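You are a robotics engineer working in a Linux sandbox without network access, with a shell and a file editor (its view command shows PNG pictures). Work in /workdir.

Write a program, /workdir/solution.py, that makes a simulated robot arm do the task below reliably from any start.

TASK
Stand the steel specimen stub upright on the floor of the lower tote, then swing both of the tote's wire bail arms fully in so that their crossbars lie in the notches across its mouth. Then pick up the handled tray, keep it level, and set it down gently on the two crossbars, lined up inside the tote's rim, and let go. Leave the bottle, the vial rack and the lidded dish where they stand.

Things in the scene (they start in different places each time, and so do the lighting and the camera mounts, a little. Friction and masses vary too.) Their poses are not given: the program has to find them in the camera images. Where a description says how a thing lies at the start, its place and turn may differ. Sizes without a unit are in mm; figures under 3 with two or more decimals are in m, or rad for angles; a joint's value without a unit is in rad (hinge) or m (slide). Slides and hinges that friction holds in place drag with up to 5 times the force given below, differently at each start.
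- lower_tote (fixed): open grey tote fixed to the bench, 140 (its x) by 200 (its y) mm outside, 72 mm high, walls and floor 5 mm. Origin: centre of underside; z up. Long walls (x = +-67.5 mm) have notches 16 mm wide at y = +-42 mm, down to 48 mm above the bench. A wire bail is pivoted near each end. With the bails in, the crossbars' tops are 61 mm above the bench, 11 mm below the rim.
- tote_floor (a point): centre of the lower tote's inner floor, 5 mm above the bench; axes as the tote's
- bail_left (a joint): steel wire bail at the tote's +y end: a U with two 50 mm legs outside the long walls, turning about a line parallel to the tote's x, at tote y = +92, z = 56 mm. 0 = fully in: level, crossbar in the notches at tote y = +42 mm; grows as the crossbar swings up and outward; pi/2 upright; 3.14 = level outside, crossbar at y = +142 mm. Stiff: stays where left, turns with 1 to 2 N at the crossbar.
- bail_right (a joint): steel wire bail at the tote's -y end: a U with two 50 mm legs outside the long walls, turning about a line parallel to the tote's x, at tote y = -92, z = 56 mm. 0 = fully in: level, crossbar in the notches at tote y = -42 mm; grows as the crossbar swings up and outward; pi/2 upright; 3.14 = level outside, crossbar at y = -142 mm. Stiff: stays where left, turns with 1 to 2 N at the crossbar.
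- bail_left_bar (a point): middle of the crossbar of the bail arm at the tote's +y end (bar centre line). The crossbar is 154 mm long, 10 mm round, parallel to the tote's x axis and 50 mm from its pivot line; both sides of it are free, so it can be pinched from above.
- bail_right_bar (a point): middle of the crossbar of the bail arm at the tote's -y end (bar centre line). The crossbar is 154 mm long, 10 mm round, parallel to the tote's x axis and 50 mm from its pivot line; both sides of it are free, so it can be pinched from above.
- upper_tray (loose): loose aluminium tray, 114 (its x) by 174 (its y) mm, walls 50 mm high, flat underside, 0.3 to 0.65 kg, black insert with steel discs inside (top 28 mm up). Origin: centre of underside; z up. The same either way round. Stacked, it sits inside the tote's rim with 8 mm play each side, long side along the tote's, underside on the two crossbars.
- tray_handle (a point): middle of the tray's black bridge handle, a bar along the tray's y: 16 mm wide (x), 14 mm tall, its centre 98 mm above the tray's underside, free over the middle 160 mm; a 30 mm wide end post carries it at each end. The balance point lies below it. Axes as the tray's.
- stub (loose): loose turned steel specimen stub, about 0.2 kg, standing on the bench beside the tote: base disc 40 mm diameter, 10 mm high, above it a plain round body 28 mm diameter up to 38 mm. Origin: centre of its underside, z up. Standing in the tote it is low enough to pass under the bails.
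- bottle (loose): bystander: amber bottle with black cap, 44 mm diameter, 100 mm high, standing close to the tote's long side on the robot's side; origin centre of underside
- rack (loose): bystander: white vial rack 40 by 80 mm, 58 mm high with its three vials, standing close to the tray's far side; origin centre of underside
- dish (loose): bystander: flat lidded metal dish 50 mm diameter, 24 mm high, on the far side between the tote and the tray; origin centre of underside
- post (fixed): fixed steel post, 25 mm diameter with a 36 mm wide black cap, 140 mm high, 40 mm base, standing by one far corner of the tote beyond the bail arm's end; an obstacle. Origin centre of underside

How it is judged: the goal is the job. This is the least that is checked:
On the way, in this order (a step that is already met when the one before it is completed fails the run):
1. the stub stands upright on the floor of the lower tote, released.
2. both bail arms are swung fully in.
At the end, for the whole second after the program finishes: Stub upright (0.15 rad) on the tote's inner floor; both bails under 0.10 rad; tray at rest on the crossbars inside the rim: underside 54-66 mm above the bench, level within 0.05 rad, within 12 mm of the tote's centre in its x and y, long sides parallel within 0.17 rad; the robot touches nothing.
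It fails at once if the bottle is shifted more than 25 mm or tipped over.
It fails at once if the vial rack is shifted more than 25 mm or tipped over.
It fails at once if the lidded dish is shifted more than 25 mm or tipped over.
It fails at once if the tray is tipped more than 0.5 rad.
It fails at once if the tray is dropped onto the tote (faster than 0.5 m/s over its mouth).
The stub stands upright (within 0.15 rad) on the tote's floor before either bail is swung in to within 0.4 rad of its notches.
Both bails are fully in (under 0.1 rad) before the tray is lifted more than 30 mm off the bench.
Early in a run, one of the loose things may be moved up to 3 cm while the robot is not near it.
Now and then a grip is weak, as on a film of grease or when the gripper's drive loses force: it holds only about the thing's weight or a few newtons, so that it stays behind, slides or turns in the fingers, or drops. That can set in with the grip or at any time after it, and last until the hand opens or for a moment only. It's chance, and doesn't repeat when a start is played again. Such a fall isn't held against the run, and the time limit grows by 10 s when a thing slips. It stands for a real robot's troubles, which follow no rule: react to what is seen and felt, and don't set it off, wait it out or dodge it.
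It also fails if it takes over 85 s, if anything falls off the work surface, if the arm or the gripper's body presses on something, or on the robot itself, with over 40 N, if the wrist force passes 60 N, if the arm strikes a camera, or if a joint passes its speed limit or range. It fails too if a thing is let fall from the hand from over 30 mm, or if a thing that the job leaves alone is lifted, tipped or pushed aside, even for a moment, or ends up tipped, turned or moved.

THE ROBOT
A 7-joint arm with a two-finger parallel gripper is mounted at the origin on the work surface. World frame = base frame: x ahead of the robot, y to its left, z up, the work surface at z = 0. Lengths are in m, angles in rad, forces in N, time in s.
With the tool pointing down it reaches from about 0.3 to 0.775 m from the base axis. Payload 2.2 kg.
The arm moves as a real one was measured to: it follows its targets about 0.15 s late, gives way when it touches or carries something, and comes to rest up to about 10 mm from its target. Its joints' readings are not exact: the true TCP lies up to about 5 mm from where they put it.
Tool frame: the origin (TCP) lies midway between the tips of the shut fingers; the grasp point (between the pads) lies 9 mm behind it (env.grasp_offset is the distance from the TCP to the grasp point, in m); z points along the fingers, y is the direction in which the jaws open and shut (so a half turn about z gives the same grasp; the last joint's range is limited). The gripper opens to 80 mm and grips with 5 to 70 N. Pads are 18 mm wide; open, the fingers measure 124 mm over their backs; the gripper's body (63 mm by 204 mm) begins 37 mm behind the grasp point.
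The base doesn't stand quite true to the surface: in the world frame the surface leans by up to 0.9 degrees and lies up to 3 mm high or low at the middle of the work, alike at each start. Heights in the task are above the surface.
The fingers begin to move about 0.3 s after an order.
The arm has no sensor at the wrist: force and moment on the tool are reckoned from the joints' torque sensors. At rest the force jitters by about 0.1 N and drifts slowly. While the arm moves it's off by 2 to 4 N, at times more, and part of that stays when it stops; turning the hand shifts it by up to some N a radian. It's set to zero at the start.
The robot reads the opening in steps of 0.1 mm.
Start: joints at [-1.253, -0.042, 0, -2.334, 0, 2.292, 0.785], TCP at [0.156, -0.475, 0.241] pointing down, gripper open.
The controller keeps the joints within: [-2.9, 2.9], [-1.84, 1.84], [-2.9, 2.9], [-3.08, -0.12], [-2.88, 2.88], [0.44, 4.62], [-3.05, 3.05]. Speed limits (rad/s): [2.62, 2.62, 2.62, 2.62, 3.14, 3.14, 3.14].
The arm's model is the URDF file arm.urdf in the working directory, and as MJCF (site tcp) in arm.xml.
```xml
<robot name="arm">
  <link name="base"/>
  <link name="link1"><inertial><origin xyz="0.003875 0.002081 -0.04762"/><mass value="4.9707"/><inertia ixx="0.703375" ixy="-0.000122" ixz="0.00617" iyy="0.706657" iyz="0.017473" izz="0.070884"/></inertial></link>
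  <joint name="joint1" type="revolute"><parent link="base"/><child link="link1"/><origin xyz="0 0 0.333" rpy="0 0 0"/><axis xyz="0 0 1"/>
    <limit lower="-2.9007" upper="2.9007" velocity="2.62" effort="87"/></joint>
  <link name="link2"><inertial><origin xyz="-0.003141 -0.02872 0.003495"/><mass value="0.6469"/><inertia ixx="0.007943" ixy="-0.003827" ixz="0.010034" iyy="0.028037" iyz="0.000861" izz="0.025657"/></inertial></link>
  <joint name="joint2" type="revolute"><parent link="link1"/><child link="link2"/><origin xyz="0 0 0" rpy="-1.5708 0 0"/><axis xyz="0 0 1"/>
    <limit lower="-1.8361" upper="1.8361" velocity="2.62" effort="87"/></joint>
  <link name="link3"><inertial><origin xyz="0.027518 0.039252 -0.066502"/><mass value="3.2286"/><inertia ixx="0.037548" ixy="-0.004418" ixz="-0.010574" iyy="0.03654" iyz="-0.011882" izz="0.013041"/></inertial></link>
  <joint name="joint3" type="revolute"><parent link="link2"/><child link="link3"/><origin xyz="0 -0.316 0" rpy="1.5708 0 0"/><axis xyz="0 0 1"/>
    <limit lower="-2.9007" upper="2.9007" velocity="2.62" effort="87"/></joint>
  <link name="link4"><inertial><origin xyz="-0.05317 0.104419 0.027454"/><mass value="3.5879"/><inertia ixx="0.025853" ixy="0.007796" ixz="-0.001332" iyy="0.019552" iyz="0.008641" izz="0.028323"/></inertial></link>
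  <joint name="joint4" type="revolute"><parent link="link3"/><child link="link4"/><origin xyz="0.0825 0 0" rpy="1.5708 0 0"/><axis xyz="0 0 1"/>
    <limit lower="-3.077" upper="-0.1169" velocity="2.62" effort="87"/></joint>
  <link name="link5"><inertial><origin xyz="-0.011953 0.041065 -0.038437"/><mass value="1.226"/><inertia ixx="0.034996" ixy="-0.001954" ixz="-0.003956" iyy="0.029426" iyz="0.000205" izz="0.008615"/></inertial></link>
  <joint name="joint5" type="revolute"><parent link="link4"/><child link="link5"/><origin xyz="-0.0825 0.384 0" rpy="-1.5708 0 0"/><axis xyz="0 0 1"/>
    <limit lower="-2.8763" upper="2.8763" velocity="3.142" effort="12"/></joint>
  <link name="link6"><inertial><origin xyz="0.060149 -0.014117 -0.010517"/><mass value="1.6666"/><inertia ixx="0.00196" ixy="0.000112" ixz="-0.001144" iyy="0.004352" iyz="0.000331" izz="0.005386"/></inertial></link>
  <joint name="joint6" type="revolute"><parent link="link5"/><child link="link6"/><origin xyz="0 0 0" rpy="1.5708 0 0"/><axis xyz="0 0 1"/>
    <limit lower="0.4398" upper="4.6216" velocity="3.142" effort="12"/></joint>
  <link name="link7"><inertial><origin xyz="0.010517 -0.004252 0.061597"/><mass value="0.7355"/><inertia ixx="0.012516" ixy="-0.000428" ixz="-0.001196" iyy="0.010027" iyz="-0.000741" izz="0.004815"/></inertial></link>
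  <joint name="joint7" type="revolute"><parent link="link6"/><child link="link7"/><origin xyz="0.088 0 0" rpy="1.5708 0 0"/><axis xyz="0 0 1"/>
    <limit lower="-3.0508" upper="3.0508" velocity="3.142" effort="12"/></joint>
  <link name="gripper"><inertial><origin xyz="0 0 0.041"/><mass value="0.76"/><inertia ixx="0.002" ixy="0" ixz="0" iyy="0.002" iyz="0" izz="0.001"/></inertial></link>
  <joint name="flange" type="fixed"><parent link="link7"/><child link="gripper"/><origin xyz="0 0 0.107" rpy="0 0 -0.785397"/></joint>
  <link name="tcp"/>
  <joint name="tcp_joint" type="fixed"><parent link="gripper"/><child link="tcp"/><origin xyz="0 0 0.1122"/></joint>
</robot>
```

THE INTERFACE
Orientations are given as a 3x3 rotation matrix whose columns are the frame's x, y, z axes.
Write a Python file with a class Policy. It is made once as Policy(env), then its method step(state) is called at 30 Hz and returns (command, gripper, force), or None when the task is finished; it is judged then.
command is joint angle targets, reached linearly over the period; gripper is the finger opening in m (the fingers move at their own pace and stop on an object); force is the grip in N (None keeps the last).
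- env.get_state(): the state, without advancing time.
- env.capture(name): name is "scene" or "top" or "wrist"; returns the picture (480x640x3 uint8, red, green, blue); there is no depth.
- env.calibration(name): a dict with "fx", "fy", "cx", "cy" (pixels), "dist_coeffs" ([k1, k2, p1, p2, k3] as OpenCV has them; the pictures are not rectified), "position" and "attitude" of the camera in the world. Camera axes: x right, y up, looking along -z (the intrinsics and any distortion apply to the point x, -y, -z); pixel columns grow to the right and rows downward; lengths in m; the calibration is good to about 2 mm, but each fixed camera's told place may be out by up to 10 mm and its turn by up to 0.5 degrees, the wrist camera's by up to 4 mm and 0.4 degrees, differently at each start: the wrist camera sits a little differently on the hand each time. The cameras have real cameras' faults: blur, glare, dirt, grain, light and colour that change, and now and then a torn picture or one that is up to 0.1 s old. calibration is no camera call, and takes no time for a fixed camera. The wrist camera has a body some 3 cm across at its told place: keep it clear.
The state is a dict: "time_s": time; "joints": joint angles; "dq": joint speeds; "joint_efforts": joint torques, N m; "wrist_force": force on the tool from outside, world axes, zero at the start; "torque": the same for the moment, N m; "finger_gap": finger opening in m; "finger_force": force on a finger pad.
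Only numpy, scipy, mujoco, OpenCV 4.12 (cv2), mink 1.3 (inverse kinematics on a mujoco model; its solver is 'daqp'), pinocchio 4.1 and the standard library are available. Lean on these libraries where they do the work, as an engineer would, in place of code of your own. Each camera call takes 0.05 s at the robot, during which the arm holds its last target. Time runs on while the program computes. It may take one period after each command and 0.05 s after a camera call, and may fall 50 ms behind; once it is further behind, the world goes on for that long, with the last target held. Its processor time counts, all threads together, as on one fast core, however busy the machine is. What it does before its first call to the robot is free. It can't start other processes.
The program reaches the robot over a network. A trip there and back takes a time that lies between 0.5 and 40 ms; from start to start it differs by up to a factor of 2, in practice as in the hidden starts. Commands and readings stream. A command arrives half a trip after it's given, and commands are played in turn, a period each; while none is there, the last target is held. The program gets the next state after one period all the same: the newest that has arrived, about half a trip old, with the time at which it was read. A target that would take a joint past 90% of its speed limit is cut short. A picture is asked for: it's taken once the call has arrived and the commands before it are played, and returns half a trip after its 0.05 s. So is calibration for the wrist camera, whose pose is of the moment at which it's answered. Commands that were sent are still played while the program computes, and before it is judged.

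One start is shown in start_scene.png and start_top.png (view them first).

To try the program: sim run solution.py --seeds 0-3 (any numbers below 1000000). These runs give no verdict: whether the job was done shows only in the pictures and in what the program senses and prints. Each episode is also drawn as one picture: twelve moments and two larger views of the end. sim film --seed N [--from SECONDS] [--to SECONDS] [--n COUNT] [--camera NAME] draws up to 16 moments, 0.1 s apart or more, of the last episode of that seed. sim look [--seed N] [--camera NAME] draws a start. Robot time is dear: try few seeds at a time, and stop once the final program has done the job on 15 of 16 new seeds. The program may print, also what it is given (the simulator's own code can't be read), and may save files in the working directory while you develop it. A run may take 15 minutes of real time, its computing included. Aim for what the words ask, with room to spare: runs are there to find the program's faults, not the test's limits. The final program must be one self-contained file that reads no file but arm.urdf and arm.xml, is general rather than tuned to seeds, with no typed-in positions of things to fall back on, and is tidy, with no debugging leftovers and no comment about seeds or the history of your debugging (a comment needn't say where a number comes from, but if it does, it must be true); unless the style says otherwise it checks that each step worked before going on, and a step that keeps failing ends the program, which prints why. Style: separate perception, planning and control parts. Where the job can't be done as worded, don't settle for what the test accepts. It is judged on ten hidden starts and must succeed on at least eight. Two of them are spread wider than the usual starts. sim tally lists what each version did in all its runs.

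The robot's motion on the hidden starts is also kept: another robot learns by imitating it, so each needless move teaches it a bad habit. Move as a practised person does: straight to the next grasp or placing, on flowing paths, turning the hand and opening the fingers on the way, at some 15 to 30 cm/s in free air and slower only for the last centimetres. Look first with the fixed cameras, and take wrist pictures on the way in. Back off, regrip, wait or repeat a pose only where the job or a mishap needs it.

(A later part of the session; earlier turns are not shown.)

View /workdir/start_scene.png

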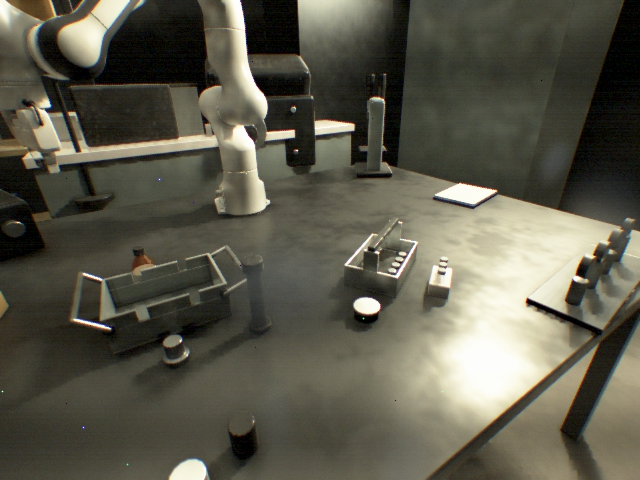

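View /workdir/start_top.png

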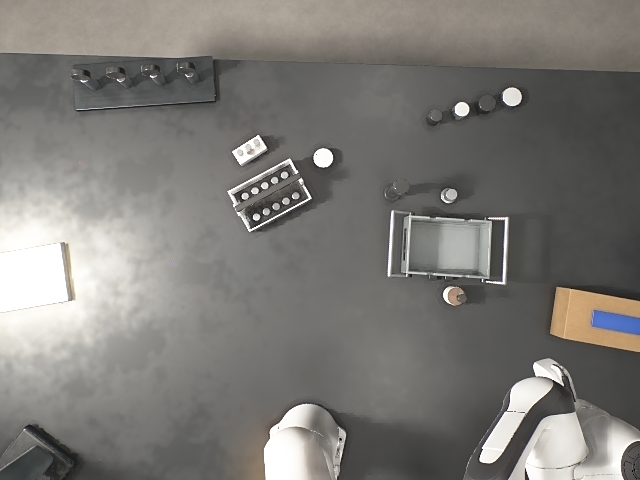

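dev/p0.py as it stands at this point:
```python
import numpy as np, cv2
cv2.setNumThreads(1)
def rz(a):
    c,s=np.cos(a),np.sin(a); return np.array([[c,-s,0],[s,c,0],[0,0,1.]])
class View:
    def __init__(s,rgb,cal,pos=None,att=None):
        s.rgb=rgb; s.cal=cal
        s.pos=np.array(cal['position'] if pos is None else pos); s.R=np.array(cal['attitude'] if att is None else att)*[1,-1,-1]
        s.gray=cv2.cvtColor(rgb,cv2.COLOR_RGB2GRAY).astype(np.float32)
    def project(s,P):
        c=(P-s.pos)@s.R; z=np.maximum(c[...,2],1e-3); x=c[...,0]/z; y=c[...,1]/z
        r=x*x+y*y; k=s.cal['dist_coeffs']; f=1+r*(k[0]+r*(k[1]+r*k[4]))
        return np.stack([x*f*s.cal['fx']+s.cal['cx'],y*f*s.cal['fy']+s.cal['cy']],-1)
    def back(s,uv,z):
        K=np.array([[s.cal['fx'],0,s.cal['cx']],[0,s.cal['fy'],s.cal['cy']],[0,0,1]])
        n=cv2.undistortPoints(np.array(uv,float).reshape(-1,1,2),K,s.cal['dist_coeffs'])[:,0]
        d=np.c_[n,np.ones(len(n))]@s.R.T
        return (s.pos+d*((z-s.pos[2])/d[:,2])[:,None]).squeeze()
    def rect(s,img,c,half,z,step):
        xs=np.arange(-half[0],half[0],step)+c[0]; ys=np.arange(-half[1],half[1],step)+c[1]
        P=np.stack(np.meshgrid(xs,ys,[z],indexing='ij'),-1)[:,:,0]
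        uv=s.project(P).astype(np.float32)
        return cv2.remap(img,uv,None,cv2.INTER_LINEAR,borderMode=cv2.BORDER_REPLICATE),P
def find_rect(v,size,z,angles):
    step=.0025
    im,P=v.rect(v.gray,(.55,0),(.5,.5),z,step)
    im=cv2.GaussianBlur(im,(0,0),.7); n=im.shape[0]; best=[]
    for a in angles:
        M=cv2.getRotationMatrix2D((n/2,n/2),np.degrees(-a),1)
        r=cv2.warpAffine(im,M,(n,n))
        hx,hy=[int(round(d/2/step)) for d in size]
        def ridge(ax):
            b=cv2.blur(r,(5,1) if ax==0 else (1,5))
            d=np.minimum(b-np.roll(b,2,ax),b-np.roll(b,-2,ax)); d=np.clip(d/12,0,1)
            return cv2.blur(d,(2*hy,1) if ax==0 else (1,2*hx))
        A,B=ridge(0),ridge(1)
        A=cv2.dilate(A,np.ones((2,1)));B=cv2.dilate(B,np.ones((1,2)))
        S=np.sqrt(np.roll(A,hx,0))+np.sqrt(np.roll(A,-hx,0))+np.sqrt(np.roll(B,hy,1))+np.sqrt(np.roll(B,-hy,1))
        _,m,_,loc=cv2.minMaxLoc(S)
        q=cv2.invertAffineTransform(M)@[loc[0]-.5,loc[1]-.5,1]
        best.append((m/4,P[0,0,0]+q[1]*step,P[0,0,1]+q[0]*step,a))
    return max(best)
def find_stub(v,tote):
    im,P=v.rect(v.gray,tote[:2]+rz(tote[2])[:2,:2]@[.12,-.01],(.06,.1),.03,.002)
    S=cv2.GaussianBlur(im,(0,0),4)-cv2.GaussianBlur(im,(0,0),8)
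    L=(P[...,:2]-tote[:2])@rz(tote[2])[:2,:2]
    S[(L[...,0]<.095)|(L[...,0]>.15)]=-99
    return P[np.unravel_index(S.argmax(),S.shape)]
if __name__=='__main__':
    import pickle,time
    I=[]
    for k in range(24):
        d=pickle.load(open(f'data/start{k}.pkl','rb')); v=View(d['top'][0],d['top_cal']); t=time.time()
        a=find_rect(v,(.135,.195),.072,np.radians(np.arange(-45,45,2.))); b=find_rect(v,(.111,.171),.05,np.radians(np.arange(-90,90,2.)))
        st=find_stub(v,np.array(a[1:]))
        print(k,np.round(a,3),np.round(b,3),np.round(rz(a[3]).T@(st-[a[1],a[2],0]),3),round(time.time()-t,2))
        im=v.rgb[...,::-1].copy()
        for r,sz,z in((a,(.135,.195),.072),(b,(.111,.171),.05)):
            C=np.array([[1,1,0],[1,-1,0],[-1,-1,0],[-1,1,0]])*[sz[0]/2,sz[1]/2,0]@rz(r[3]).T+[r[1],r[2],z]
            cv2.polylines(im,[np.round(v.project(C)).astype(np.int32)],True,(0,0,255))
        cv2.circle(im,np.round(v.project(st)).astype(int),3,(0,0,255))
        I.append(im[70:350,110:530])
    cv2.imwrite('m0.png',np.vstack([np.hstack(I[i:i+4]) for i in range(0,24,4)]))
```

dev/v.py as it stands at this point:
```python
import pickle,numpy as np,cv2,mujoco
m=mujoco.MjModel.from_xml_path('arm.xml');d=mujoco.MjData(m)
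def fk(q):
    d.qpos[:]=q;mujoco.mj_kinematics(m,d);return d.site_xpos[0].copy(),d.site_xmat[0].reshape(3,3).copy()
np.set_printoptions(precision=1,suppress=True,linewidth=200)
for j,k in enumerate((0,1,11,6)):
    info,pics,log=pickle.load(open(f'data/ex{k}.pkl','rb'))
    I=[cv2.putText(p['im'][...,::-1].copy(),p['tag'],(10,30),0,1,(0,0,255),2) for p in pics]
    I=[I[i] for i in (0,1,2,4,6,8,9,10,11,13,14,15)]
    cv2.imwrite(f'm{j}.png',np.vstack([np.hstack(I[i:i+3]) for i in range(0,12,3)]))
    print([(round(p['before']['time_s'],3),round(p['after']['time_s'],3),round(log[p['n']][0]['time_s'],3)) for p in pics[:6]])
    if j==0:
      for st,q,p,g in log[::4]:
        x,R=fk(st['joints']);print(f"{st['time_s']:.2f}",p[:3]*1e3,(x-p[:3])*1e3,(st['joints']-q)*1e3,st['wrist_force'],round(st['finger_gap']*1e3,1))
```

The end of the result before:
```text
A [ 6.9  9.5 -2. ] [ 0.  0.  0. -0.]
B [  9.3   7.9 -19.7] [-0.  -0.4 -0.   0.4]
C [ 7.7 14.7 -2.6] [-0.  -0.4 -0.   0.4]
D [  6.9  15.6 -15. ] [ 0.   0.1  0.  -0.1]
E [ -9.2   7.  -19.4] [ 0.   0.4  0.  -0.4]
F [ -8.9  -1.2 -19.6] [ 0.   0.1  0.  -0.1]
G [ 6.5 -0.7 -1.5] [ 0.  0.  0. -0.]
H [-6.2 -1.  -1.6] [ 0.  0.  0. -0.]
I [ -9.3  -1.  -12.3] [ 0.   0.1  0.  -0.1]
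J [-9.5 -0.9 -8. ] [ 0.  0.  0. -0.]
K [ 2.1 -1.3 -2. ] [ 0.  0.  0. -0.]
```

```bash
cd /workdir; mkdir -p src; cat > src/a_head.py <<'E'
"""Stand the stub in the tote, swing both bails in and stack the tray on them.

Perception  Edge models of the things are fitted to the pictures: first to the fixed
            cameras', then to wrist pictures taken on the way in.
Planning    Hand poses are chosen for clearance; lift, traverse and descent are
            overlapped as far as the obstacles allow.
Control     Overlapping strokes give the hand's path. Joint targets carry feed-forward
            for the arm's lag, friction and load.
Task        The steps, each checked by sight and touch and retried if it went wrong.

A pose is (x, y, z, yaw, pitch, roll); units are m, rad, N and s. A hand pose with zero
angles points down, with the camera on its +x side and the jaws along y.
"""
import os
from collections import deque

import cv2
import mink
import mujoco
import numpy as np

cv2.setNumThreads(1)

# ======================================================================================
# Dimensions and geometry
# ======================================================================================
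TOTE_HALF, TOTE_WALL, TOTE_RIM = (0.070, 0.100), 0.005, 0.072
NOTCH_Y, NOTCH_HALF, NOTCH_BOTTOM = 0.042, 0.008, 0.048
PIVOT_Y, PIVOT_Z, BAIL_LEG, BAR_HALF, BAR_RADIUS = 0.092, 0.056, 0.050, 0.077, 0.005
BAIL_SIDES = (1, -1)
SEAT_HEIGHT = PIVOT_Z + BAR_RADIUS
TRAY_HALF, TRAY_WALL, TRAY_RIM = (0.057, 0.087), 0.003, 0.050
HANDLE_HALF_WIDTH, HANDLE_Z, HANDLE_TOP = 0.008, 0.098, 0.105
STUB_RADIUS, STUB_TOP, STUB_BASE_RADIUS, STUB_BASE_TOP = 0.014, 0.038, 0.020, 0.010
POST_RADIUS, POST_CAP_RADIUS, POST_BASE_RADIUS, POST_TOP = 0.0125, 0.018, 0.020, 0.140
BOTTLE_RADIUS, BOTTLE_TOP = 0.022, 0.100
DISH_RADIUS, DISH_TOP = 0.025, 0.024
FULLY_OPEN = 0.080
POINT_DOWN = np.diag([1.0, -1.0, -1.0])


class Failure(Exception):
    """A step cannot be completed."""


def pose_of(x=0.0, y=0.0, z=0.0, yaw=0.0, pitch=0.0, roll=0.0):
    return np.array([x, y, z, yaw, pitch, roll], float)


def rotation(pose):
    (cy, cp, cr), (sy, sp, sr) = np.cos(pose[3:]), np.sin(pose[3:])
    return np.array([[cy * cp, cy * sp * sr - sy * cr, cy * sp * cr + sy * sr],
                     [sy * cp, sy * sp * sr + cy * cr, sy * sp * cr - cy * sr],
                     [-sp, cp * sr, cp * cr]])


def pose_from(position, matrix):
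    return pose_of(*position, np.arctan2(matrix[1, 0], matrix[0, 0]),
                   -np.arcsin(np.clip(matrix[2, 0], -1, 1)),
                   np.arctan2(matrix[2, 1], matrix[2, 2]))


def to_world(pose, points):
    return np.asarray(points) @ rotation(pose).T + pose[:3]


def to_local(pose, points):
    return (np.asarray(points) - pose[:3]) @ rotation(pose)


def wrap(angle, period=2 * np.pi):
    return (angle + period / 2) % period - period / 2


def unit(vectors):
    return vectors / np.maximum(np.linalg.norm(vectors, axis=-1, keepdims=True), 1e-12)


def grid(xs, ys, zs=(0.0,)):
    return np.stack(np.meshgrid(xs, ys, zs, indexing='ij'), -1).reshape(-1, 3)


def span(reach, step):
    return np.arange(-round(reach / step), round(reach / step) + 1) * step


def ring(radius, z, count):
    angles = np.linspace(0, 2 * np.pi, count, endpoint=False)
    return np.c_[radius * np.cos(angles), radius * np.sin(angles), np.full(count, z)]


def bar_centre(side, angle):
    """Middle of a bail's crossbar in the tote's frame."""
    return np.stack([0 * angle, side * (PIVOT_Y - BAIL_LEG * np.cos(angle)),
                     PIVOT_Z + BAIL_LEG * np.sin(angle)], -1)


def outside_by(points, half):
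    """Horizontal distance of local points from a centred rectangle; negative inside."""
    beyond = np.abs(points[..., :2]) - half
    return np.linalg.norm(np.maximum(beyond, 0), axis=-1) + np.minimum(beyond.max(-1), 0)


E
cat > src/b_vision.py <<'E'
# ======================================================================================
# Perception: edge models
# ======================================================================================
# An edge model is an array with a row per sample: point (3), tangent (3), and how much
# the edge counts when its dark side, not its bright side, is left of the tangent.

def line_edges(start, end, count, reverse=1.0):
    start, end = np.asarray(start, float), np.asarray(end, float)
    points = start + np.outer((np.arange(count) + 0.5) / count, end - start)
    return np.c_[points, np.tile(unit(end - start), (count, 1)), np.full(count, reverse)]


def circle_edges(radius, z, count, reverse=1.0):
    return np.c_[ring(radius, z, count), np.cross((0, 0, 1), ring(1, 0, count)),
                 np.full(count, reverse)]


def rod_edges(start, end, radius, eye, count, reverse=1.0):
    """Both outlines of a round rod, as seen from the point `eye`."""
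    edges = line_edges(start, end, count, reverse)
    aside = radius * unit(np.cross(edges[:, 3:6], eye - edges[:, :3]))
    right, left = edges.copy(), edges * (1, 1, 1, -1, -1, -1, 1)
    right[:, :3] += aside
    left[:, :3] -= aside
    return np.vstack([right, left])


def rim_edges(half, wall, z, count):
    """Outer and inner edge of a bright rectangular rim."""
    corners = np.array([(1, -1), (1, 1), (-1, 1), (-1, -1), (1, -1)])
    outer = np.c_[corners * half, np.full(5, z)]
    inner = np.c_[corners * np.subtract(half, wall), np.full(5, z)][::-1]
    return np.vstack([line_edges(loop[i], loop[i + 1], count, 0.5)
                      for loop in (outer, inner) for i in range(4)])


def tote_edges(eye):
    rim = rim_edges(TOTE_HALF, TOTE_WALL, TOTE_RIM, 22)
    parts = [rim[np.abs(np.abs(rim[:, 1]) - NOTCH_Y) > NOTCH_HALF + 0.001]]
    for x in (-TOTE_HALF[0], TOTE_HALF[0] - TOTE_WALL):
        for y in np.add.outer((-NOTCH_Y, NOTCH_Y), (-NOTCH_HALF, NOTCH_HALF)).ravel():
            parts.append(line_edges((x, y, TOTE_RIM), (x + TOTE_WALL, y, TOTE_RIM), 2))
    return np.vstack(parts)


def bail_edges(side, angle, eye):
    bar, pivot = bar_centre(side, angle), np.array([0, side * PIVOT_Y, PIVOT_Z])
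    along = np.array([BAR_HALF, 0, 0])
    legs = [rod_edges(0.7 * pivot + 0.3 * bar + end, bar + end, BAR_RADIUS, eye, 3, 0.6)
            for end in (along, -along)]
    return np.vstack([rod_edges(bar - along, bar + along, BAR_RADIUS, eye, 14, 0.6), *legs])


def tray_edges(eye):
    rim = rim_edges(TRAY_HALF, TRAY_WALL, TRAY_RIM, 18)
    parts = [rim[np.abs(rim[:, 0]) > 0.017]]
    for x in (-HANDLE_HALF_WIDTH, HANDLE_HALF_WIDTH):
        # Where the camera sees the handle's flank, its outline is the lower edge.
        z = 2 * HANDLE_Z - HANDLE_TOP if eye[0] / x > 1 else HANDLE_TOP
        parts.append(line_edges((x, -0.075, z), (x, 0.075, z), 14))
    return np.vstack(parts)


def stub_edges(eye):
    base = circle_edges(STUB_BASE_RADIUS, STUB_BASE_TOP, 28, 0.6)
    sight = eye - base[:, :3]
    at_top = base[:, :3] + sight * (STUB_TOP - STUB_BASE_TOP) / sight[:, 2:]
    behind_body = np.min([np.linalg.norm((share * at_top + (1 - share) * base[:, :3])[:, :2], axis=1)
                          for share in (0.25, 0.5, 0.75, 1.0)], axis=0) < STUB_RADIUS + 0.001
    return np.vstack([circle_edges(STUB_RADIUS, STUB_TOP, 24, 0.6), base[~behind_body]])


def post_edges(eye):
    return np.vstack([rod_edges((0, 0, 0.012), (0, 0, POST_TOP - 0.02), POST_RADIUS, eye, 12),
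                      circle_edges(POST_CAP_RADIUS, POST_TOP, 16),
                      circle_edges(POST_BASE_RADIUS, 0.005, 12)])


def dish_edges(eye):
    return circle_edges(DISH_RADIUS, DISH_TOP, 28, 0.3)


def fingertip_edges(gap):
    """The edges of both fingertips that the wrist camera sees, in the tool frame."""
    outlines_mm = [[(6.9, 15.6, -15), (7.7, 14.7, -2.6), (6.9, 9.5, -2), (6.5, -0.7, -1.5),
                    (2.1, -1.3, -2), (-6.2, -1, -1.6), (-9.5, -0.9, -8), (-9.3, -1, -12.3),
                    (-8.9, -1.2, -19.6), (-9.2, 7, -19.4)],
                   [(6.9, 9.5, -2), (9.3, 7.9, -19.7)]]
    parts = []
    for outline in outlines_mm:
        points = np.array(outline) / 1000 + (0, gap / 2, 0)
        for a, b in zip(points, points[1:]):
            count = int(np.linalg.norm(b - a) / 0.0015)
            parts += [line_edges(a * (1, side, 1), b * (1, side, 1), count) for side in (1, -1)]
    return np.vstack(parts)


# ======================================================================================
# Perception: pictures
# ======================================================================================
class View:
    """One picture with its camera pose, on which edge models are scored and fitted."""

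    CHANCE = 0.25  # what an edge sample scores on average where there is no such edge

    def __init__(self, rgb, lens, position, attitude, smoothing):
        self.rgb, self.lens = rgb, lens
        self.position, self.axes = np.array(position), np.array(attitude) * (1, -1, -1)
        self.gray = cv2.cvtColor(rgb, cv2.COLOR_RGB2GRAY).astype(np.float32)
        soft = cv2.GaussianBlur(self.gray, (0, 0), smoothing)
        dx, dy = (cv2.Sobel(soft, -1, *order, scale=1 / 8) for order in ((1, 0), (0, 1)))
        size = cv2.magnitude(dx, dy)
        grain = 0.7 + 2.0 * float(np.median(size[::5, ::5]))
        level = cv2.blur(cv2.dilate(size, np.ones((5, 5))), (3, 3)) + grain
        # Gradient relative to its surroundings, and a channel that is 1 where usable.
        self.field = cv2.merge([dx / level, dy / level, np.ones_like(dx)])

    def project(self, points):
        seen = (points - self.position) @ self.axes
        xy = seen[..., :2] / np.maximum(seen[..., 2:], 1e-3)
        r2 = np.minimum(xy[..., :1] ** 2 + xy[..., 1:] ** 2, 4.0)
        k1, k2, _, _, k3 = self.lens['dist_coeffs']
        xy = xy * (1 + r2 * (k1 + r2 * (k2 + r2 * k3)))
        return xy * (self.lens['fx'], self.lens['fy']) + (self.lens['cx'], self.lens['cy'])

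    def sample(self, image, pixels):
        return cv2.remap(image, pixels.astype(np.float32), None, cv2.INTER_LINEAR)

    def hide(self, points):
        """Ignore the part of the picture that the hull of these world points covers."""
        hull = cv2.convexHull(np.clip(self.project(points), -3000, 3000).astype(np.int32))
        cv2.fillConvexPoly(self.field, hull, (0, 0, 0))

    def normals(self, points, tangents):
        along = unit(self.project(points + 1e-3 * tangents) - self.project(points))
        return np.stack([along[..., 1], -along[..., 0]], -1)

    def responses(self, pixels, normals, reverse):
        """How well the picture shows each edge sample, and whether it is in view."""
        field = self.sample(self.field, pixels)
        across = field[..., 0] * normals[..., 0] + field[..., 1] * normals[..., 1]
        return np.maximum(across, -reverse * across), field[..., 2]

    def score(self, pose, edges):
        """Score of each model in a stack of edge models, all placed at `pose`."""
        points = to_world(pose, edges[..., :3])
        normals = self.normals(points, edges[..., 3:6] @ rotation(pose).T)
        response, usable = self.responses(self.project(points), normals, edges[..., 6])
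        return (response - self.CHANCE * usable).mean(-1)

    def score_shifts(self, pose, model, shifts):
        """Score of a model at `pose` moved by each of the shifts in its own frame."""
        middle = shifts.mean(0)
        edges, axes = model(to_local(pose, self.position) - middle), rotation(pose)
        points = to_world(pose, edges[:, :3])
        normals = self.normals(points + axes @ middle, edges[:, 3:6] @ axes.T)
        pixels = self.project(points + (shifts @ axes.T)[:, None])
        response, usable = self.responses(pixels, normals, edges[:, 6])
        return (response - self.CHANCE * usable).mean(-1)

    def search(self, pose, model, reach, step, heights=(0.0,), turns=(0.0,)):
        """The best-scoring pose on a grid round `pose`."""
        shifts = grid(span(reach, step), span(reach, step), heights)
        poses = [pose + pose_of(yaw=turn) for turn in turns]
        scores = np.array([self.score_shifts(turned, model, shifts) for turned in poses])
        turn, shift = np.unravel_index(scores.argmax(), scores.shape)
        return np.r_[to_world(poses[turn], shifts[shift]), poses[turn][3:]]

    def fit(self, pose, model, freedom, reaches=(4, 3, 2, 2)):
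        """Pull a model onto the nearest edges; `freedom` is the pose's prior spread.

        Returns the pose, the share of samples in view, and the share of those that match.
        """
        edges, freedom = model(to_local(pose, self.position)), np.asarray(freedom, float)
        change = np.zeros(6)
        for reach in reaches:
            now = pose + change * freedom
            points = to_world(now, edges[:, :3])
            pixels = self.project(points)
            normals = self.normals(points, edges[:, 3:6] @ rotation(now).T)
            offsets = np.arange(-reach - 1, reach + 1.01, 0.5)
            response, usable = self.responses(pixels + offsets[:, None, None] * normals,
                                              normals, edges[:, 6])
            in_view = usable.min(0) > 0.99
            peak = (response[1:-1] >= response[:-2]) & (response[1:-1] >= response[2:])
            merit = peak * response[1:-1] / (1 + (offsets[1:-1, None] / reach) ** 2)
            best, column = merit.argmax(0) + 1, np.arange(len(edges))
            miss, strength = offsets[best], response[best, column] * peak[best - 1, column]
            weight = in_view * strength ** 2 / (1 + (miss / (0.5 * reach)) ** 2) ** 2
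            moved = np.array([to_world(now + 1e-2 * d, edges[:, :3]) for d in np.diag(freedom)])
            jacobian = ((self.project(moved) - pixels) * normals).sum(-1) / 1e-2
            weighted = 0.5 * jacobian * weight
            change += np.linalg.solve(weighted @ jacobian.T + np.eye(6), weighted @ miss - change)
        matched = in_view & (strength > 0.4) & (np.abs(miss) < 1.3)
        return pose + change * freedom, in_view.mean(), matched.sum() / max(in_view.sum(), 1)

    def amber(self, frame, places):
        """How much more amber a bottle's shoulder at each place is than its surroundings."""
        def redness(offsets):
            pixels = self.project(to_world(frame, places[:, None] + offsets))
            colour = self.sample(self.rgb, pixels).astype(np.float32)
            return (2 * colour[..., 0] - colour[..., 1] - colour[..., 2]) / (colour.sum(-1) + 60)
        return redness(ring(0.015, 0.070, 10)).mean(1) - redness(ring(0.032, 0.070, 10)).mean(1)

    def rim_candidates(self, halves, heights, centre, reach, count=4):
        """Likely poses of bright rectangular rims of the given sizes, seen from above."""
        step, level = 0.0025, np.mean(heights)
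        ticks = span(reach, step)
        size, middle = len(ticks), (len(ticks) - 1) / 2
        plane = grid(ticks + centre[0], ticks + centre[1], [level]).reshape(size, size, 3)
        plan = cv2.GaussianBlur(self.sample(self.gray, self.project(plane)), (0, 0), 0.7)
        found = [[] for _ in halves]
        for yaw in np.radians(np.arange(0, 90, 2.5)):
            warp = cv2.getRotationMatrix2D((middle, middle), -np.degrees(yaw), 1)
            turned = cv2.warpAffine(plan, warp, (size, size))
            ridges = []
            for axis, box in enumerate(((5, 1), (1, 5))):
                band = cv2.blur(turned, box)
                crest = band - np.maximum(np.roll(band, 2, axis), np.roll(band, -2, axis))
                ridges.append(np.clip(crest / 12, 0, 1))
            for poses, half, height in zip(found, halves, heights):
                scale = (self.position[2] - level) / (self.position[2] - height)
                cells = np.round(np.array(half) * scale / step).astype(int)
                for quarter, (nx, ny) in enumerate((cells, cells[::-1])):
                    rows = cv2.sqrt(np.abs(cv2.dilate(cv2.blur(ridges[0], (2 * ny, 1)), np.ones((2, 1)))))
                    cols = cv2.sqrt(np.abs(cv2.dilate(cv2.blur(ridges[1], (1, 2 * nx)), np.ones((1, 2)))))
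                    sides = (np.roll(rows, nx, 0) + np.roll(rows, -nx, 0)
                             + np.roll(cols, ny, 1) + np.roll(cols, -ny, 1))
                    _, score, _, cell = cv2.minMaxLoc(sides)
                    column, row = cv2.invertAffineTransform(warp) @ (cell[0] - 0.5, cell[1] - 0.5, 1)
                    spot = plane[0, 0, :2] + step * np.array([row, column])
                    spot = self.position[:2] + (spot - self.position[:2]) / scale
                    poses.append((score, *spot, wrap(yaw + quarter * np.pi / 2, np.pi)))
        return [[pose_of(x, y, 0, yaw) for _, x, y, yaw in sorted(poses, reverse=True)[:count]]
                for poses in found]


E
cat > dev/t1.py <<'E'
exec(open('src/a_head.py').read()+open('src/b_vision.py').read())
import pickle,time
np.set_printoptions(precision=1,suppress=True,linewidth=200)
def draw(im,v,pose,e,c=(0,0,255),s=1):
    for p in v.project(to_world(pose,e[:,:3])):
        if abs(p).max()<3000: cv2.circle(im,tuple(np.round((p+.5)*s-.5).astype(int)),1,c,-1)
MP=np.array([0.07344738,0.00958114,-0.0918029]);MR=np.array([[5.10920867e-04,9.39740682e-01,3.41887686e-01],[9.99999847e-01,-5.53287440e-04,2.64002691e-05],[2.13971569e-04,3.41887620e-01,-9.39740820e-01]])
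def mount(im,cal,gap):
    v=View(im,cal,MP,MR,1.3);mod=lambda e:fingertip_edges(gap)
    p=v.search(pose_of(),mod,.005,.001,span(.005,.00125))
    return v.fit(p,mod,[.003,.003,.003,.002,.002,.002])
m=mujoco.MjModel.from_xml_path('arm.xml');d=mujoco.MjData(m)
def fk(q):
    d.qpos[:]=q;mujoco.mj_kinematics(m,d);return d.site_xpos[0].copy(),d.site_xmat[0].reshape(3,3).copy()
if __name__=='__main__':
  A=[]
  for k in range(24):
    D=pickle.load(open(f'data/start{k}.pkl','rb'));t=time.time();p,a,b=mount(D['wrist'][0],D['wrist_cal'],.0805);A.append(p);print(k,p*1e3,round(b,2),round(time.time()-t,3))
  print(np.mean(A,0)*1e3,np.std(A,0)*1e3)
  for k in (0,1,11,6):
    info,pics,log=pickle.load(open(f'data/ex{k}.pkl','rb'));cal=info['wrist'][1]
    M=np.array([mount(p['im'],cal,p['after']['finger_gap'])[0] for p in pics]);print(k,'mount',np.median(M,0)*1e3,M[:-1].std(0)*1e3,M[-1]*1e3)
    M=np.median(M,0);mp=to_local(M,MP);mr=rotation(M).T@MR
    I=[]
    for p in pics:
        b,a=p['before'],p['after'];x,R=fk(b['joints']);x2,_=fk(a['joints']);vel=(x2-x)/(a['time_s']-b['time_s'])
        v=View(p['im'],cal,x+R@mp,R@mr,1.2)
        hand=pose_from(x,R);g=b['finger_gap']/2
        for s in(1,-1): v.hide(to_world(hand,np.vstack([grid((-.011,.011),(s*(g-.003),s*(g+.017)),(0,)),grid((-.012,.012),(s*(g-.003),s*(g+.028)),(-.046,))])))
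        v.field[428:]=0
        tray='tray' in p['tag'] or (p['tag']=='down' and p['n']>300)
        g=info['tray' if tray else 'tote'];mod=tray_edges if tray else tote_edges;t=time.time()
        p0=v.search(pose_of(g[0],g[1],0,g[2]),mod,.03,.0025);t1=time.time()
        P,vis,q=v.fit(p0,mod,[.01,.01,.005,.03,.01,.01],(5,4,3,2,2))
        s=f"{p['tag']:7s} vel {vel*1e3} {P*1e3} vis {vis:.2f} q {q:.2f} t {t1-t:.3f} {time.time()-t1:.3f}"
        im=p['im'][...,::-1].copy();im[v.field[...,2]<.5]//=2;draw(im,v,P,mod(to_local(P,v.position)))
        if not tray:
            an=np.arange(-.1,3.3,.02)
            for side in(1,-1):
                sc=v.score(P,np.array([bail_edges(side,x,to_local(P,v.position)) for x in an]));s+=f' bail {an[sc.argmax()]:.2f} ({sc.max():.2f})'
                draw(im,v,P,bail_edges(side,an[sc.argmax()],to_local(P,v.position)),(0,255,0))
            sp=np.r_[info['stub'][:2],P[2],0,0,0];sp=v.search(sp,stub_edges,.04,.002);sp,vis,q=v.fit(sp,stub_edges,[.005,.005,1e-4,0,0,0]);s+=f' stub {sp[:3]*1e3} {vis:.2f} {q:.2f}';draw(im,v,sp,stub_edges(to_local(sp,v.position)))
        print(s);I.append(im)
    I=[I[i] for i in (0,1,2,4,6,8,9,10,11,13,14,15)]
    cv2.imwrite(f'm{k}.png',np.vstack([np.hstack(I[i:i+3]) for i in range(0,12,3)]))
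E
OMP_NUM_THREADS=1 python dev/t1.py
```

```text
0 [-1.5  1.7 -0.4 -0.7  0.   0.7] 0.76 0.019
1 [-1.2 -2.3  0.2 -0.5  0.   0.4] 0.82 0.019
2 [-2.4  0.7  1.1  0.7 -0.  -0.6] 0.81 0.018
3 [ 0.8  0.6 -0.7 -0.1 -0.   0. ] 0.86 0.013
4 [ 0.9  0.4  4.1 -0.4 -0.   0.3] 0.82 0.013
5 [ 3.   1.2  3.2  0.6  0.  -0.3] 0.79 0.012
6 [ 0.7  1.7 -2.1 -0.2 -0.   0.2] 0.7 0.016
7 [ 0.4 -0.8  0.4  0.2  0.  -0.1] 0.8 0.011
8 [-0.3 -1.2  0.   0.7  0.  -0.6] 0.79 0.011
9 [ 0.3  1.9 -0.  -0.   0.  -0.1] 0.83 0.012
10 [-2.1 -2.1  2.5 -0.5 -0.   0.5] 0.78 0.012
11 [-2.9  1.2  2.2  0.6 -0.  -0.5] 0.74 0.012
12 [ 1.8  0.2 -1.5 -0.1  0.   0.2] 0.78 0.013
13 [ 0.2  2.2 -0.7  0.4 -0.  -0.3] 0.84 0.012
14 [-1.3  1.4 -0.  -0.3 -0.   0.3] 0.79 0.011
15 [ 1.3 -3.2 -1.5 -0.2  0.   0.3] 0.77 0.011
16 [-1.4 -0.5 -1.3  0.3 -0.  -0.3] 0.85 0.012
17 [ 2.9 -0.5 -1.5  1.2  0.  -1. ] 0.82 0.011
18 [-1.5  0.9 -2.1  0.6 -0.  -0.6] 0.8 0.012
19 [-0.7 -1.8  0.8  0.9 -0.  -0.7] 0.87 0.012
20 [ 0.8  0.6 -0.8 -0.4 -0.   0.3] 0.82 0.011
21 [ 1.7  0.3 -0.   0.2  0.  -0.2] 0.83 0.012
22 [-1.2  0.9  2.  -0.2 -0.   0.1] 0.84 0.012
23 [-0.1  0.5 -2.5  0.4  0.  -0.3] 0.81 0.012
[-0.1  0.2  0.1  0.1 -0.  -0.1] [1.6 1.4 1.7 0.5 0.  0.4]
0 mount [-1.7  1.8 -0.3 -0.5  0.   0.5] [0.1 0.  0.2 0.2 0.  0.1] [-1.1  1.3 -0.9 -0.   0.   0. ]
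in      vel [307.7 192.5 -33.2] [ 521.1 -120.2    1.8 -267.3   -5.2    3.9] vis 0.69 q 0.50 t 0.007 0.003 bail 1.08 (0.11) bail 2.64 (0.41) stub [ 656.2 -149.5    1.8] 1.00 0.93
in      vel [255.5 153.1  -6.9] [ 522.  -121.     2.2 -269.3   -1.7   -0.4] vis 0.82 q 0.47 t 0.007 0.003 bail 2.94 (0.09) bail 2.62 (0.44) stub [ 657.2 -150.1    2.2] 1.00 0.80
in      vel [171.5 111.  -11.4] [ 524.6 -121.9    1.3 -271.8   -6.3    4.6] vis 0.62 q 0.51 t 0.013 0.005 bail 1.32 (0.03) bail 2.56 (0.24) stub [ 659.4 -151.6    1.3] 1.00 0.75
in      vel [76.7 42.7 -2.4] [ 525.6 -121.4    2.8 -273.     1.7    4. ] vis 0.43 q 0.61 t 0.007 0.003 bail 1.40 (0.07) bail 2.70 (0.15) stub [ 660.7 -151.7    2.8] 1.00 0.86
stub19  vel [0.  0.1 0. ] [ 524.8 -120.5    0.  -269.2    0.     2. ] vis 0.37 q 0.68 t 0.006 0.003 bail 1.42 (0.05) bail 2.58 (0.07) stub [ 660.9 -151.5    0. ] 1.00 0.84
down    vel [ -7.1   1.9 -34.1] [ 524.8 -120.4   -0.  -270.1    0.5    2.6] vis 0.37 q 0.66 t 0.006 0.003 bail 1.42 (0.05) bail 2.58 (0.06) stub [ 660.7 -151.5   -0. ] 1.00 0.86
down    vel [  -8.4    2.1 -101.7] [ 524.9 -121.3   -0.4 -269.8    0.5    2.3] vis 0.31 q 0.62 t 0.006 0.003 bail 1.40 (0.06) bail 2.70 (0.11) stub [ 660.4 -151.2   -0.4] 1.00 0.88
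down    vel [  3.1  -0.5 -97.8] [ 524.1 -119.5    0.2 -269.     0.2    3.3] vis 0.19 q 0.44 t 0.008 0.004 bail 1.34 (0.03) bail 2.56 (0.04) stub [ 660.6 -151.2    0.2] 1.00 0.74
stub11  vel [0.  0.1 0. ] [ 524.2 -120.3    0.5 -266.3    0.4    3.9] vis 0.16 q 0.66 t 0.008 0.003 bail 0.78 (0.00) bail 2.74 (0.03) stub [ 660.7 -151.5    0.5] 1.00 0.67
bail    vel [ 0.  -0.1  0. ] [ 524.6 -118.4    1.1 -271.6   -1.9    1.9] vis 0.73 q 0.44 t 0.007 0.003 bail 0.08 (0.00) bail 2.68 (0.38) stub [ 659.9 -147.4    1.1] 0.60 0.96
tote    vel [-0.1  0.1 -0.1] [ 526.7 -118.6    1.5 -265.5   -4.2   -1.3] vis 0.89 q 0.68 t 0.007 0.003 bail 3.04 (0.09) bail 2.74 (0.26) stub [ 662.8 -148.3    1.5] 0.63 1.00
totray  vel [-18.1 309.   61.9] [ 524.3  280.    -0.9 -849.6   -4.3   -0.8] vis 1.00 q 0.33 t 0.006 0.003
totray  vel [  3.5 174.5  21.5] [ 522.5  279.4   -1.8 -850.6   -0.7    3.3] vis 1.00 q 0.41 t 0.006 0.003
tray22  vel [ 0. -0.  0.] [ 527.1  285.     4.5 -846.6   -4.4    0.2] vis 1.00 q 0.45 t 0.006 0.003
down    vel [ -14.7   -7.2 -112.7] [ 525.7  282.6    1.  -845.2   -0.2    0.4] vis 1.00 q 0.43 t 0.006 0.003
tray15  vel [-0.1 -0.  -0.1] [ 525.6  284.3    0.8 -859.9   -1.     2. ] vis 0.76 q 0.34 t 0.006 0.003
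1 mount [-1.1 -2.3  0.2 -0.3  0.   0.4] [0.  0.1 0.1 0.1 0.  0.1] [-2.4 -2.8  1.4 -0.   0.  -0. ]
in      vel [250.8 370.  -11.9] [495.5  85.    3.5 275.    1.4   5.1] vis 0.61 q 0.46 t 0.008 0.003 bail 2.36 (0.07) bail 1.92 (0.21) stub [618.4  99.5   3.5] 0.18 0.38
in      vel [228.8 300.2  -6.2] [496.5  90.8   1.9 285.5  -2.2  -3. ] vis 0.89 q 0.67 t 0.007 0.003 bail 1.14 (0.10) bail 2.10 (0.20) stub [610.4 125.3   1.9] 1.00 0.80
in      vel [155.  211.9 -13.2] [504.2  97.5   1.2 301.5  -7.6  -1.3] vis 0.82 q 0.74 t 0.008 0.004 bail 2.62 (0.14) bail 1.52 (0.15) stub [613.  125.7   1.2] 1.00 0.64
in      vel [70.  87.2 -0.7] [500.4  91.1   1.6 291.4  -5.2  -1.7] vis 0.72 q 0.77 t 0.007 0.003 bail 1.26 (0.12) bail 3.20 (0.13) stub [614.2 125.6   1.6] 1.00 0.91
stub19  vel [0.  0.2 0.1] [501.8  91.2   1.9 293.8  -3.4  -1.7] vis 0.52 q 0.91 t 0.007 0.003 bail 1.44 (0.11) bail 2.10 (0.07) stub [615.3 126.    1.9] 1.00 0.93
down    vel [ -7.5  -1.4 -32.8] [501.5  91.2   2.  293.5  -2.1  -1.5] vis 0.52 q 0.88 t 0.007 0.003 bail 1.42 (0.09) bail 2.10 (0.07) stub [615.3 126.    2. ] 1.00 0.93
down    vel [  -5.8   -0.9 -100.4] [501.6  91.5   2.5 294.5  -3.1  -1.7] vis 0.51 q 0.85 t 0.007 0.003 bail 1.40 (0.10) bail 2.10 (0.09) stub [615.3 126.4   2.5] 1.00 0.91
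down    vel [  3.1   1.2 -98.8] [501.1  91.5   2.7 294.   -1.1  -0.7] vis 0.30 q 0.73 t 0.007 0.004 bail 1.34 (0.03) bail 2.64 (0.07) stub [615.  126.4   2.7] 1.00 0.91
stub11  vel [-0.  -0.2 -0.2] [501.2  92.1   2.4 287.5  -0.3   1.3] vis 0.17 q 0.63 t 0.007 0.003 bail 0.58 (0.00) bail 2.12 (0.04) stub [615.3 126.7   2.4] 1.00 0.81
bail    vel [-0.1 -0.1 -0. ] [499.2  92.7   1.7 294.6  -4.1  -7.6] vis 0.77 q 0.79 t 0.007 0.003 bail 2.20 (0.03) bail 2.10 (0.19) stub [612.  128.3   1.7] 0.91 0.88
tote    vel [ 0.1 -0.   0.2] [501.   94.4   1.6 294.   -6.4  -1.2] vis 0.93 q 0.82 t 0.007 0.003 bail 2.64 (0.21) bail 2.82 (0.19) stub [615.  129.3   1.6] 0.84 0.95
totray  vel [ 110.4 -155.1   36.5] [  641.5  -102.7     1.2 -1502.4    -7.5    -0.5] vis 1.00 q 0.50 t 0.006 0.002
totray  vel [ 59.2 -83.4  26.6] [  641.1  -103.5    -0.  -1498.     -1.8     0.3] vis 1.00 q 0.64 t 0.006 0.003
tray22  vel [0.  0.1 0.1] [  641.1  -104.8     0.7 -1500.3    -0.6     2. ] vis 1.00 q 0.78 t 0.005 0.002
down    vel [ -17.2    2.1 -114. ] [  641.6  -104.6     1.  -1499.2     0.4     1.4] vis 1.00 q 0.76 t 0.006 0.003
tray15  vel [ 0. -0. -0.] [  641.4  -104.7     1.1 -1499.5    -1.7     4.6] vis 0.85 q 0.59 t 0.006 0.002
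11 mount [-2.9  1.2  2.3  0.4  0.  -0.2] [0.1 0.1 0.1 0.2 0.  0.1] [-3.7  0.9  2.8 -0.   0.  -0. ]
in      vel [206.1 161.3 -30.5] [ 408.1 -157.    -1.5 -264.9    2.3   -5.4] vis 0.77 q 0.71 t 0.007 0.003 bail 1.06 (0.10) bail 2.88 (0.44) stub [ 525.9 -227.6   -1.5] 1.00 0.95
in      vel [172.5 119.9 -17.2] [ 409.5 -156.9   -1.  -263.5    0.7   -1.1] vis 0.80 q 0.93 t 0.006 0.003 bail 2.86 (0.16) bail 2.90 (0.47) stub [ 527.3 -228.1   -1. ] 1.00 0.91
in      vel [126.   86.7 -15.3] [ 411.3 -158.3   -0.  -264.3   -5.5   -0.2] vis 0.80 q 0.79 t 0.006 0.003 bail 2.86 (0.15) bail 2.80 (0.30) stub [ 528.4 -229.1   -0. ] 1.00 0.93
in      vel [55.1 32.4 -5.4] [ 414.7 -158.    -0.1 -257.    -8.6   -1.4] vis 0.76 q 0.77 t 0.007 0.003 bail 2.86 (0.12) bail 2.98 (0.21) stub [ 532.  -227.6   -0.1] 1.00 0.89
stub19  vel [-0.1 -0.1 -0.1] [ 412.9 -158.4    1.  -265.4   -0.3    1.2] vis 0.45 q 0.67 t 0.007 0.003 bail 2.88 (0.12) bail 2.92 (0.16) stub [ 530.1 -229.1    1. ] 1.00 0.91
down    vel [ -7.6   3.5 -32.1] [ 412.5 -157.9    0.4 -264.8   -0.4    1.9] vis 0.46 q 0.59 t 0.008 0.003 bail 2.88 (0.11) bail 2.88 (0.18) stub [ 530.1 -229.1    0.4] 1.00 0.93
down    vel [   4.5   -1.2 -106.9] [ 411.8 -155.6   -1.  -267.2    0.1    4.9] vis 0.36 q 0.68 t 0.007 0.003 bail 2.88 (0.12) bail 2.82 (0.07) stub [ 529.7 -228.6   -1. ] 1.00 0.93
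down    vel [  0.2   0.6 -95. ] [ 416.5 -143.6    1.2 -264.9    0.6    1.2] vis 0.30 q 0.55 t 0.007 0.003 bail 3.14 (0.04) bail 2.98 (0.03) stub [ 530.3 -228.3    1.2] 1.00 0.93
stub11  vel [-0.  0. -0.] [ 413.2 -157.2    0.7 -273.4    0.4    2.5] vis 0.14 q 0.75 t 0.007 0.004 bail 2.82 (0.05) bail 2.92 (0.03) stub [ 530.4 -228.     0.7] 1.00 0.91
bail    vel [-0.  0. -0.] [ 413.5 -157.5   -0.8 -294.9   -2.4   -3.2] vis 0.77 q 0.39 t 0.007 0.003 bail 2.54 (0.02) bail 2.68 (0.17) stub [ 529.6 -225.5   -0.8] 0.51 0.95
tote    vel [ 0.1 -0.   0.1] [ 414.7 -155.6    0.4 -258.6   -8.2   -2. ] vis 0.95 q 0.86 t 0.007 0.003 bail 2.86 (0.23) bail 2.92 (0.34) stub [ 532.6 -226.4    0.4] 0.49 1.00
totray  vel [198.8 255.   31.8] [ 666.1  163.8    1.3 -280.7    0.4   -0.8] vis 0.66 q 0.63 t 0.006 0.003
totray  vel [105.3 134.3  30.2] [ 668.8  167.6    1.5 -269.7   -9.2    0. ] vis 1.00 q 0.75 t 0.006 0.003
tray22  vel [0.  0.1 0.3] [ 670.1  167.9    2.  -265.1   -8.4   -0.2] vis 1.00 q 0.73 t 0.006 0.003
down    vel [ -17.8   -4.  -116. ] [ 670.2  168.2    2.5 -268.    -5.6   -0.2] vis 1.00 q 0.64 t 0.006 0.005
tray15  vel [0.  0.1 0.1] [ 669.2  168.2    1.9 -271.4    3.2    1.3] vis 0.82 q 0.53 t 0.006 0.003
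6 mount [ 0.7  1.7 -2.2 -0.5 -0.   0.4] [0.1 0.  0.1 0.2 0.  0.1] [ 0.4  1.9 -2.  -0.   0.   0.1]
in      vel [274.  166.7 -30.7] [ 497.8 -115.7    0.8  -61.1   -2.4   -2.4] vis 0.57 q 0.72 t 0.008 0.003 bail 1.02 (0.06) bail 2.06 (0.24) stub [ 614.  -191.3    0.8] 1.00 0.82
in      vel [226.4 128.1 -12.2] [ 498.7 -114.5   -0.3  -54.2   -2.3    0.1] vis 0.76 q 0.70 t 0.008 0.003 bail 1.08 (0.08) bail 2.08 (0.23) stub [ 615.6 -191.2   -0.3] 1.00 0.98
in      vel [156.4  96.5 -13.1] [ 500.2 -114.1    0.9  -56.6   -2.1   -0.7] vis 0.79 q 0.55 t 0.008 0.003 bail 2.96 (0.13) bail 2.06 (0.13) stub [ 616.5 -193.     0.9] 1.00 0.89
in      vel [68.3 36.5 -3.6] [ 500.4 -116.7    0.7  -53.9   -0.1    0.4] vis 0.56 q 0.83 t 0.007 0.003 bail 2.94 (0.16) bail 2.08 (0.18) stub [ 617.6 -193.3    0.7] 1.00 0.93
stub19  vel [ 0.  -0.1  0.1] [ 472.  -137.5    0.4  -85.    -0.     0.2] vis 0.36 q 0.38 t 0.007 0.003 bail 3.20 (0.02) bail 1.56 (0.11) stub [ 618.1 -193.2    0.4] 1.00 0.95
down    vel [ -7.4   2.6 -35. ] [ 472.8 -137.4    1.1  -85.6   -0.2    0.1] vis 0.35 q 0.42 t 0.007 0.003 bail 3.22 (0.03) bail 1.56 (0.10) stub [ 618.3 -193.3    1.1] 1.00 0.95
down    vel [  -5.7    2.2 -100.9] [ 498.9 -113.3   -2.4  -52.4    1.2    1.7] vis 0.51 q 0.66 t 0.007 0.003 bail 2.92 (0.10) bail 2.18 (0.14) stub [ 617.5 -192.8   -2.4] 1.00 0.95
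down    vel [  3.1  -0.5 -95.6] [ 499.  -112.8   -1.8  -55.1    0.6    1. ] vis 0.35 q 0.67 t 0.007 0.003 bail 2.92 (0.07) bail 2.22 (0.04) stub [ 617.2 -192.7   -1.8] 1.00 0.88
stub11  vel [-0.1  0.  -0.3] [ 497.4 -110.2    0.3  -89.9    0.2   -1.1] vis 0.20 q 0.39 t 0.008 0.003 bail 1.02 (0.00) bail 2.04 (0.02) stub [ 618.1 -192.7    0.3] 1.00 0.95
bail    vel [ 0. -0. -0.] [ 501.2 -114.5    0.4  -53.5   -5.7   -2.6] vis 0.69 q 0.89 t 0.007 0.003 bail 2.40 (0.00) bail 2.08 (0.25) stub [ 618.4 -190.     0.4] 0.77 0.97
tote    vel [-0.  0. -0.] [ 504.1 -114.     0.8  -51.6   -6.4   -1.3] vis 0.91 q 0.91 t 0.008 0.003 bail 2.94 (0.22) bail 2.94 (0.32) stub [ 621.1 -190.2    0.8] 0.70 0.97
totray  vel [ 61.5 372.   28.2] [  584.8   366.6     0.1 -1385.9    -0.3     1.4] vis 1.00 q 0.41 t 0.006 0.003
totray  vel [ 34.3 199.1  30.8] [  587.8   372.5     1.7 -1386.9    -1.      0.7] vis 1.00 q 0.45 t 0.006 0.003
tray22  vel [ 0.  -0.1  0. ] [  586.5   365.4     1.2 -1382.8     0.5    -0.9] vis 1.00 q 0.61 t 0.006 0.003
down    vel [ -15.    -8.8 -117.1] [  586.3   365.2     1.4 -1387.5     1.6    -0.2] vis 1.00 q 0.53 t 0.006 0.003
tray15  vel [ 0.2 -0.1 -0. ] [  587.5   366.1     0.9 -1389.3    -3.6    -2.4] vis 0.83 q 0.43 t 0.007 0.003
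```

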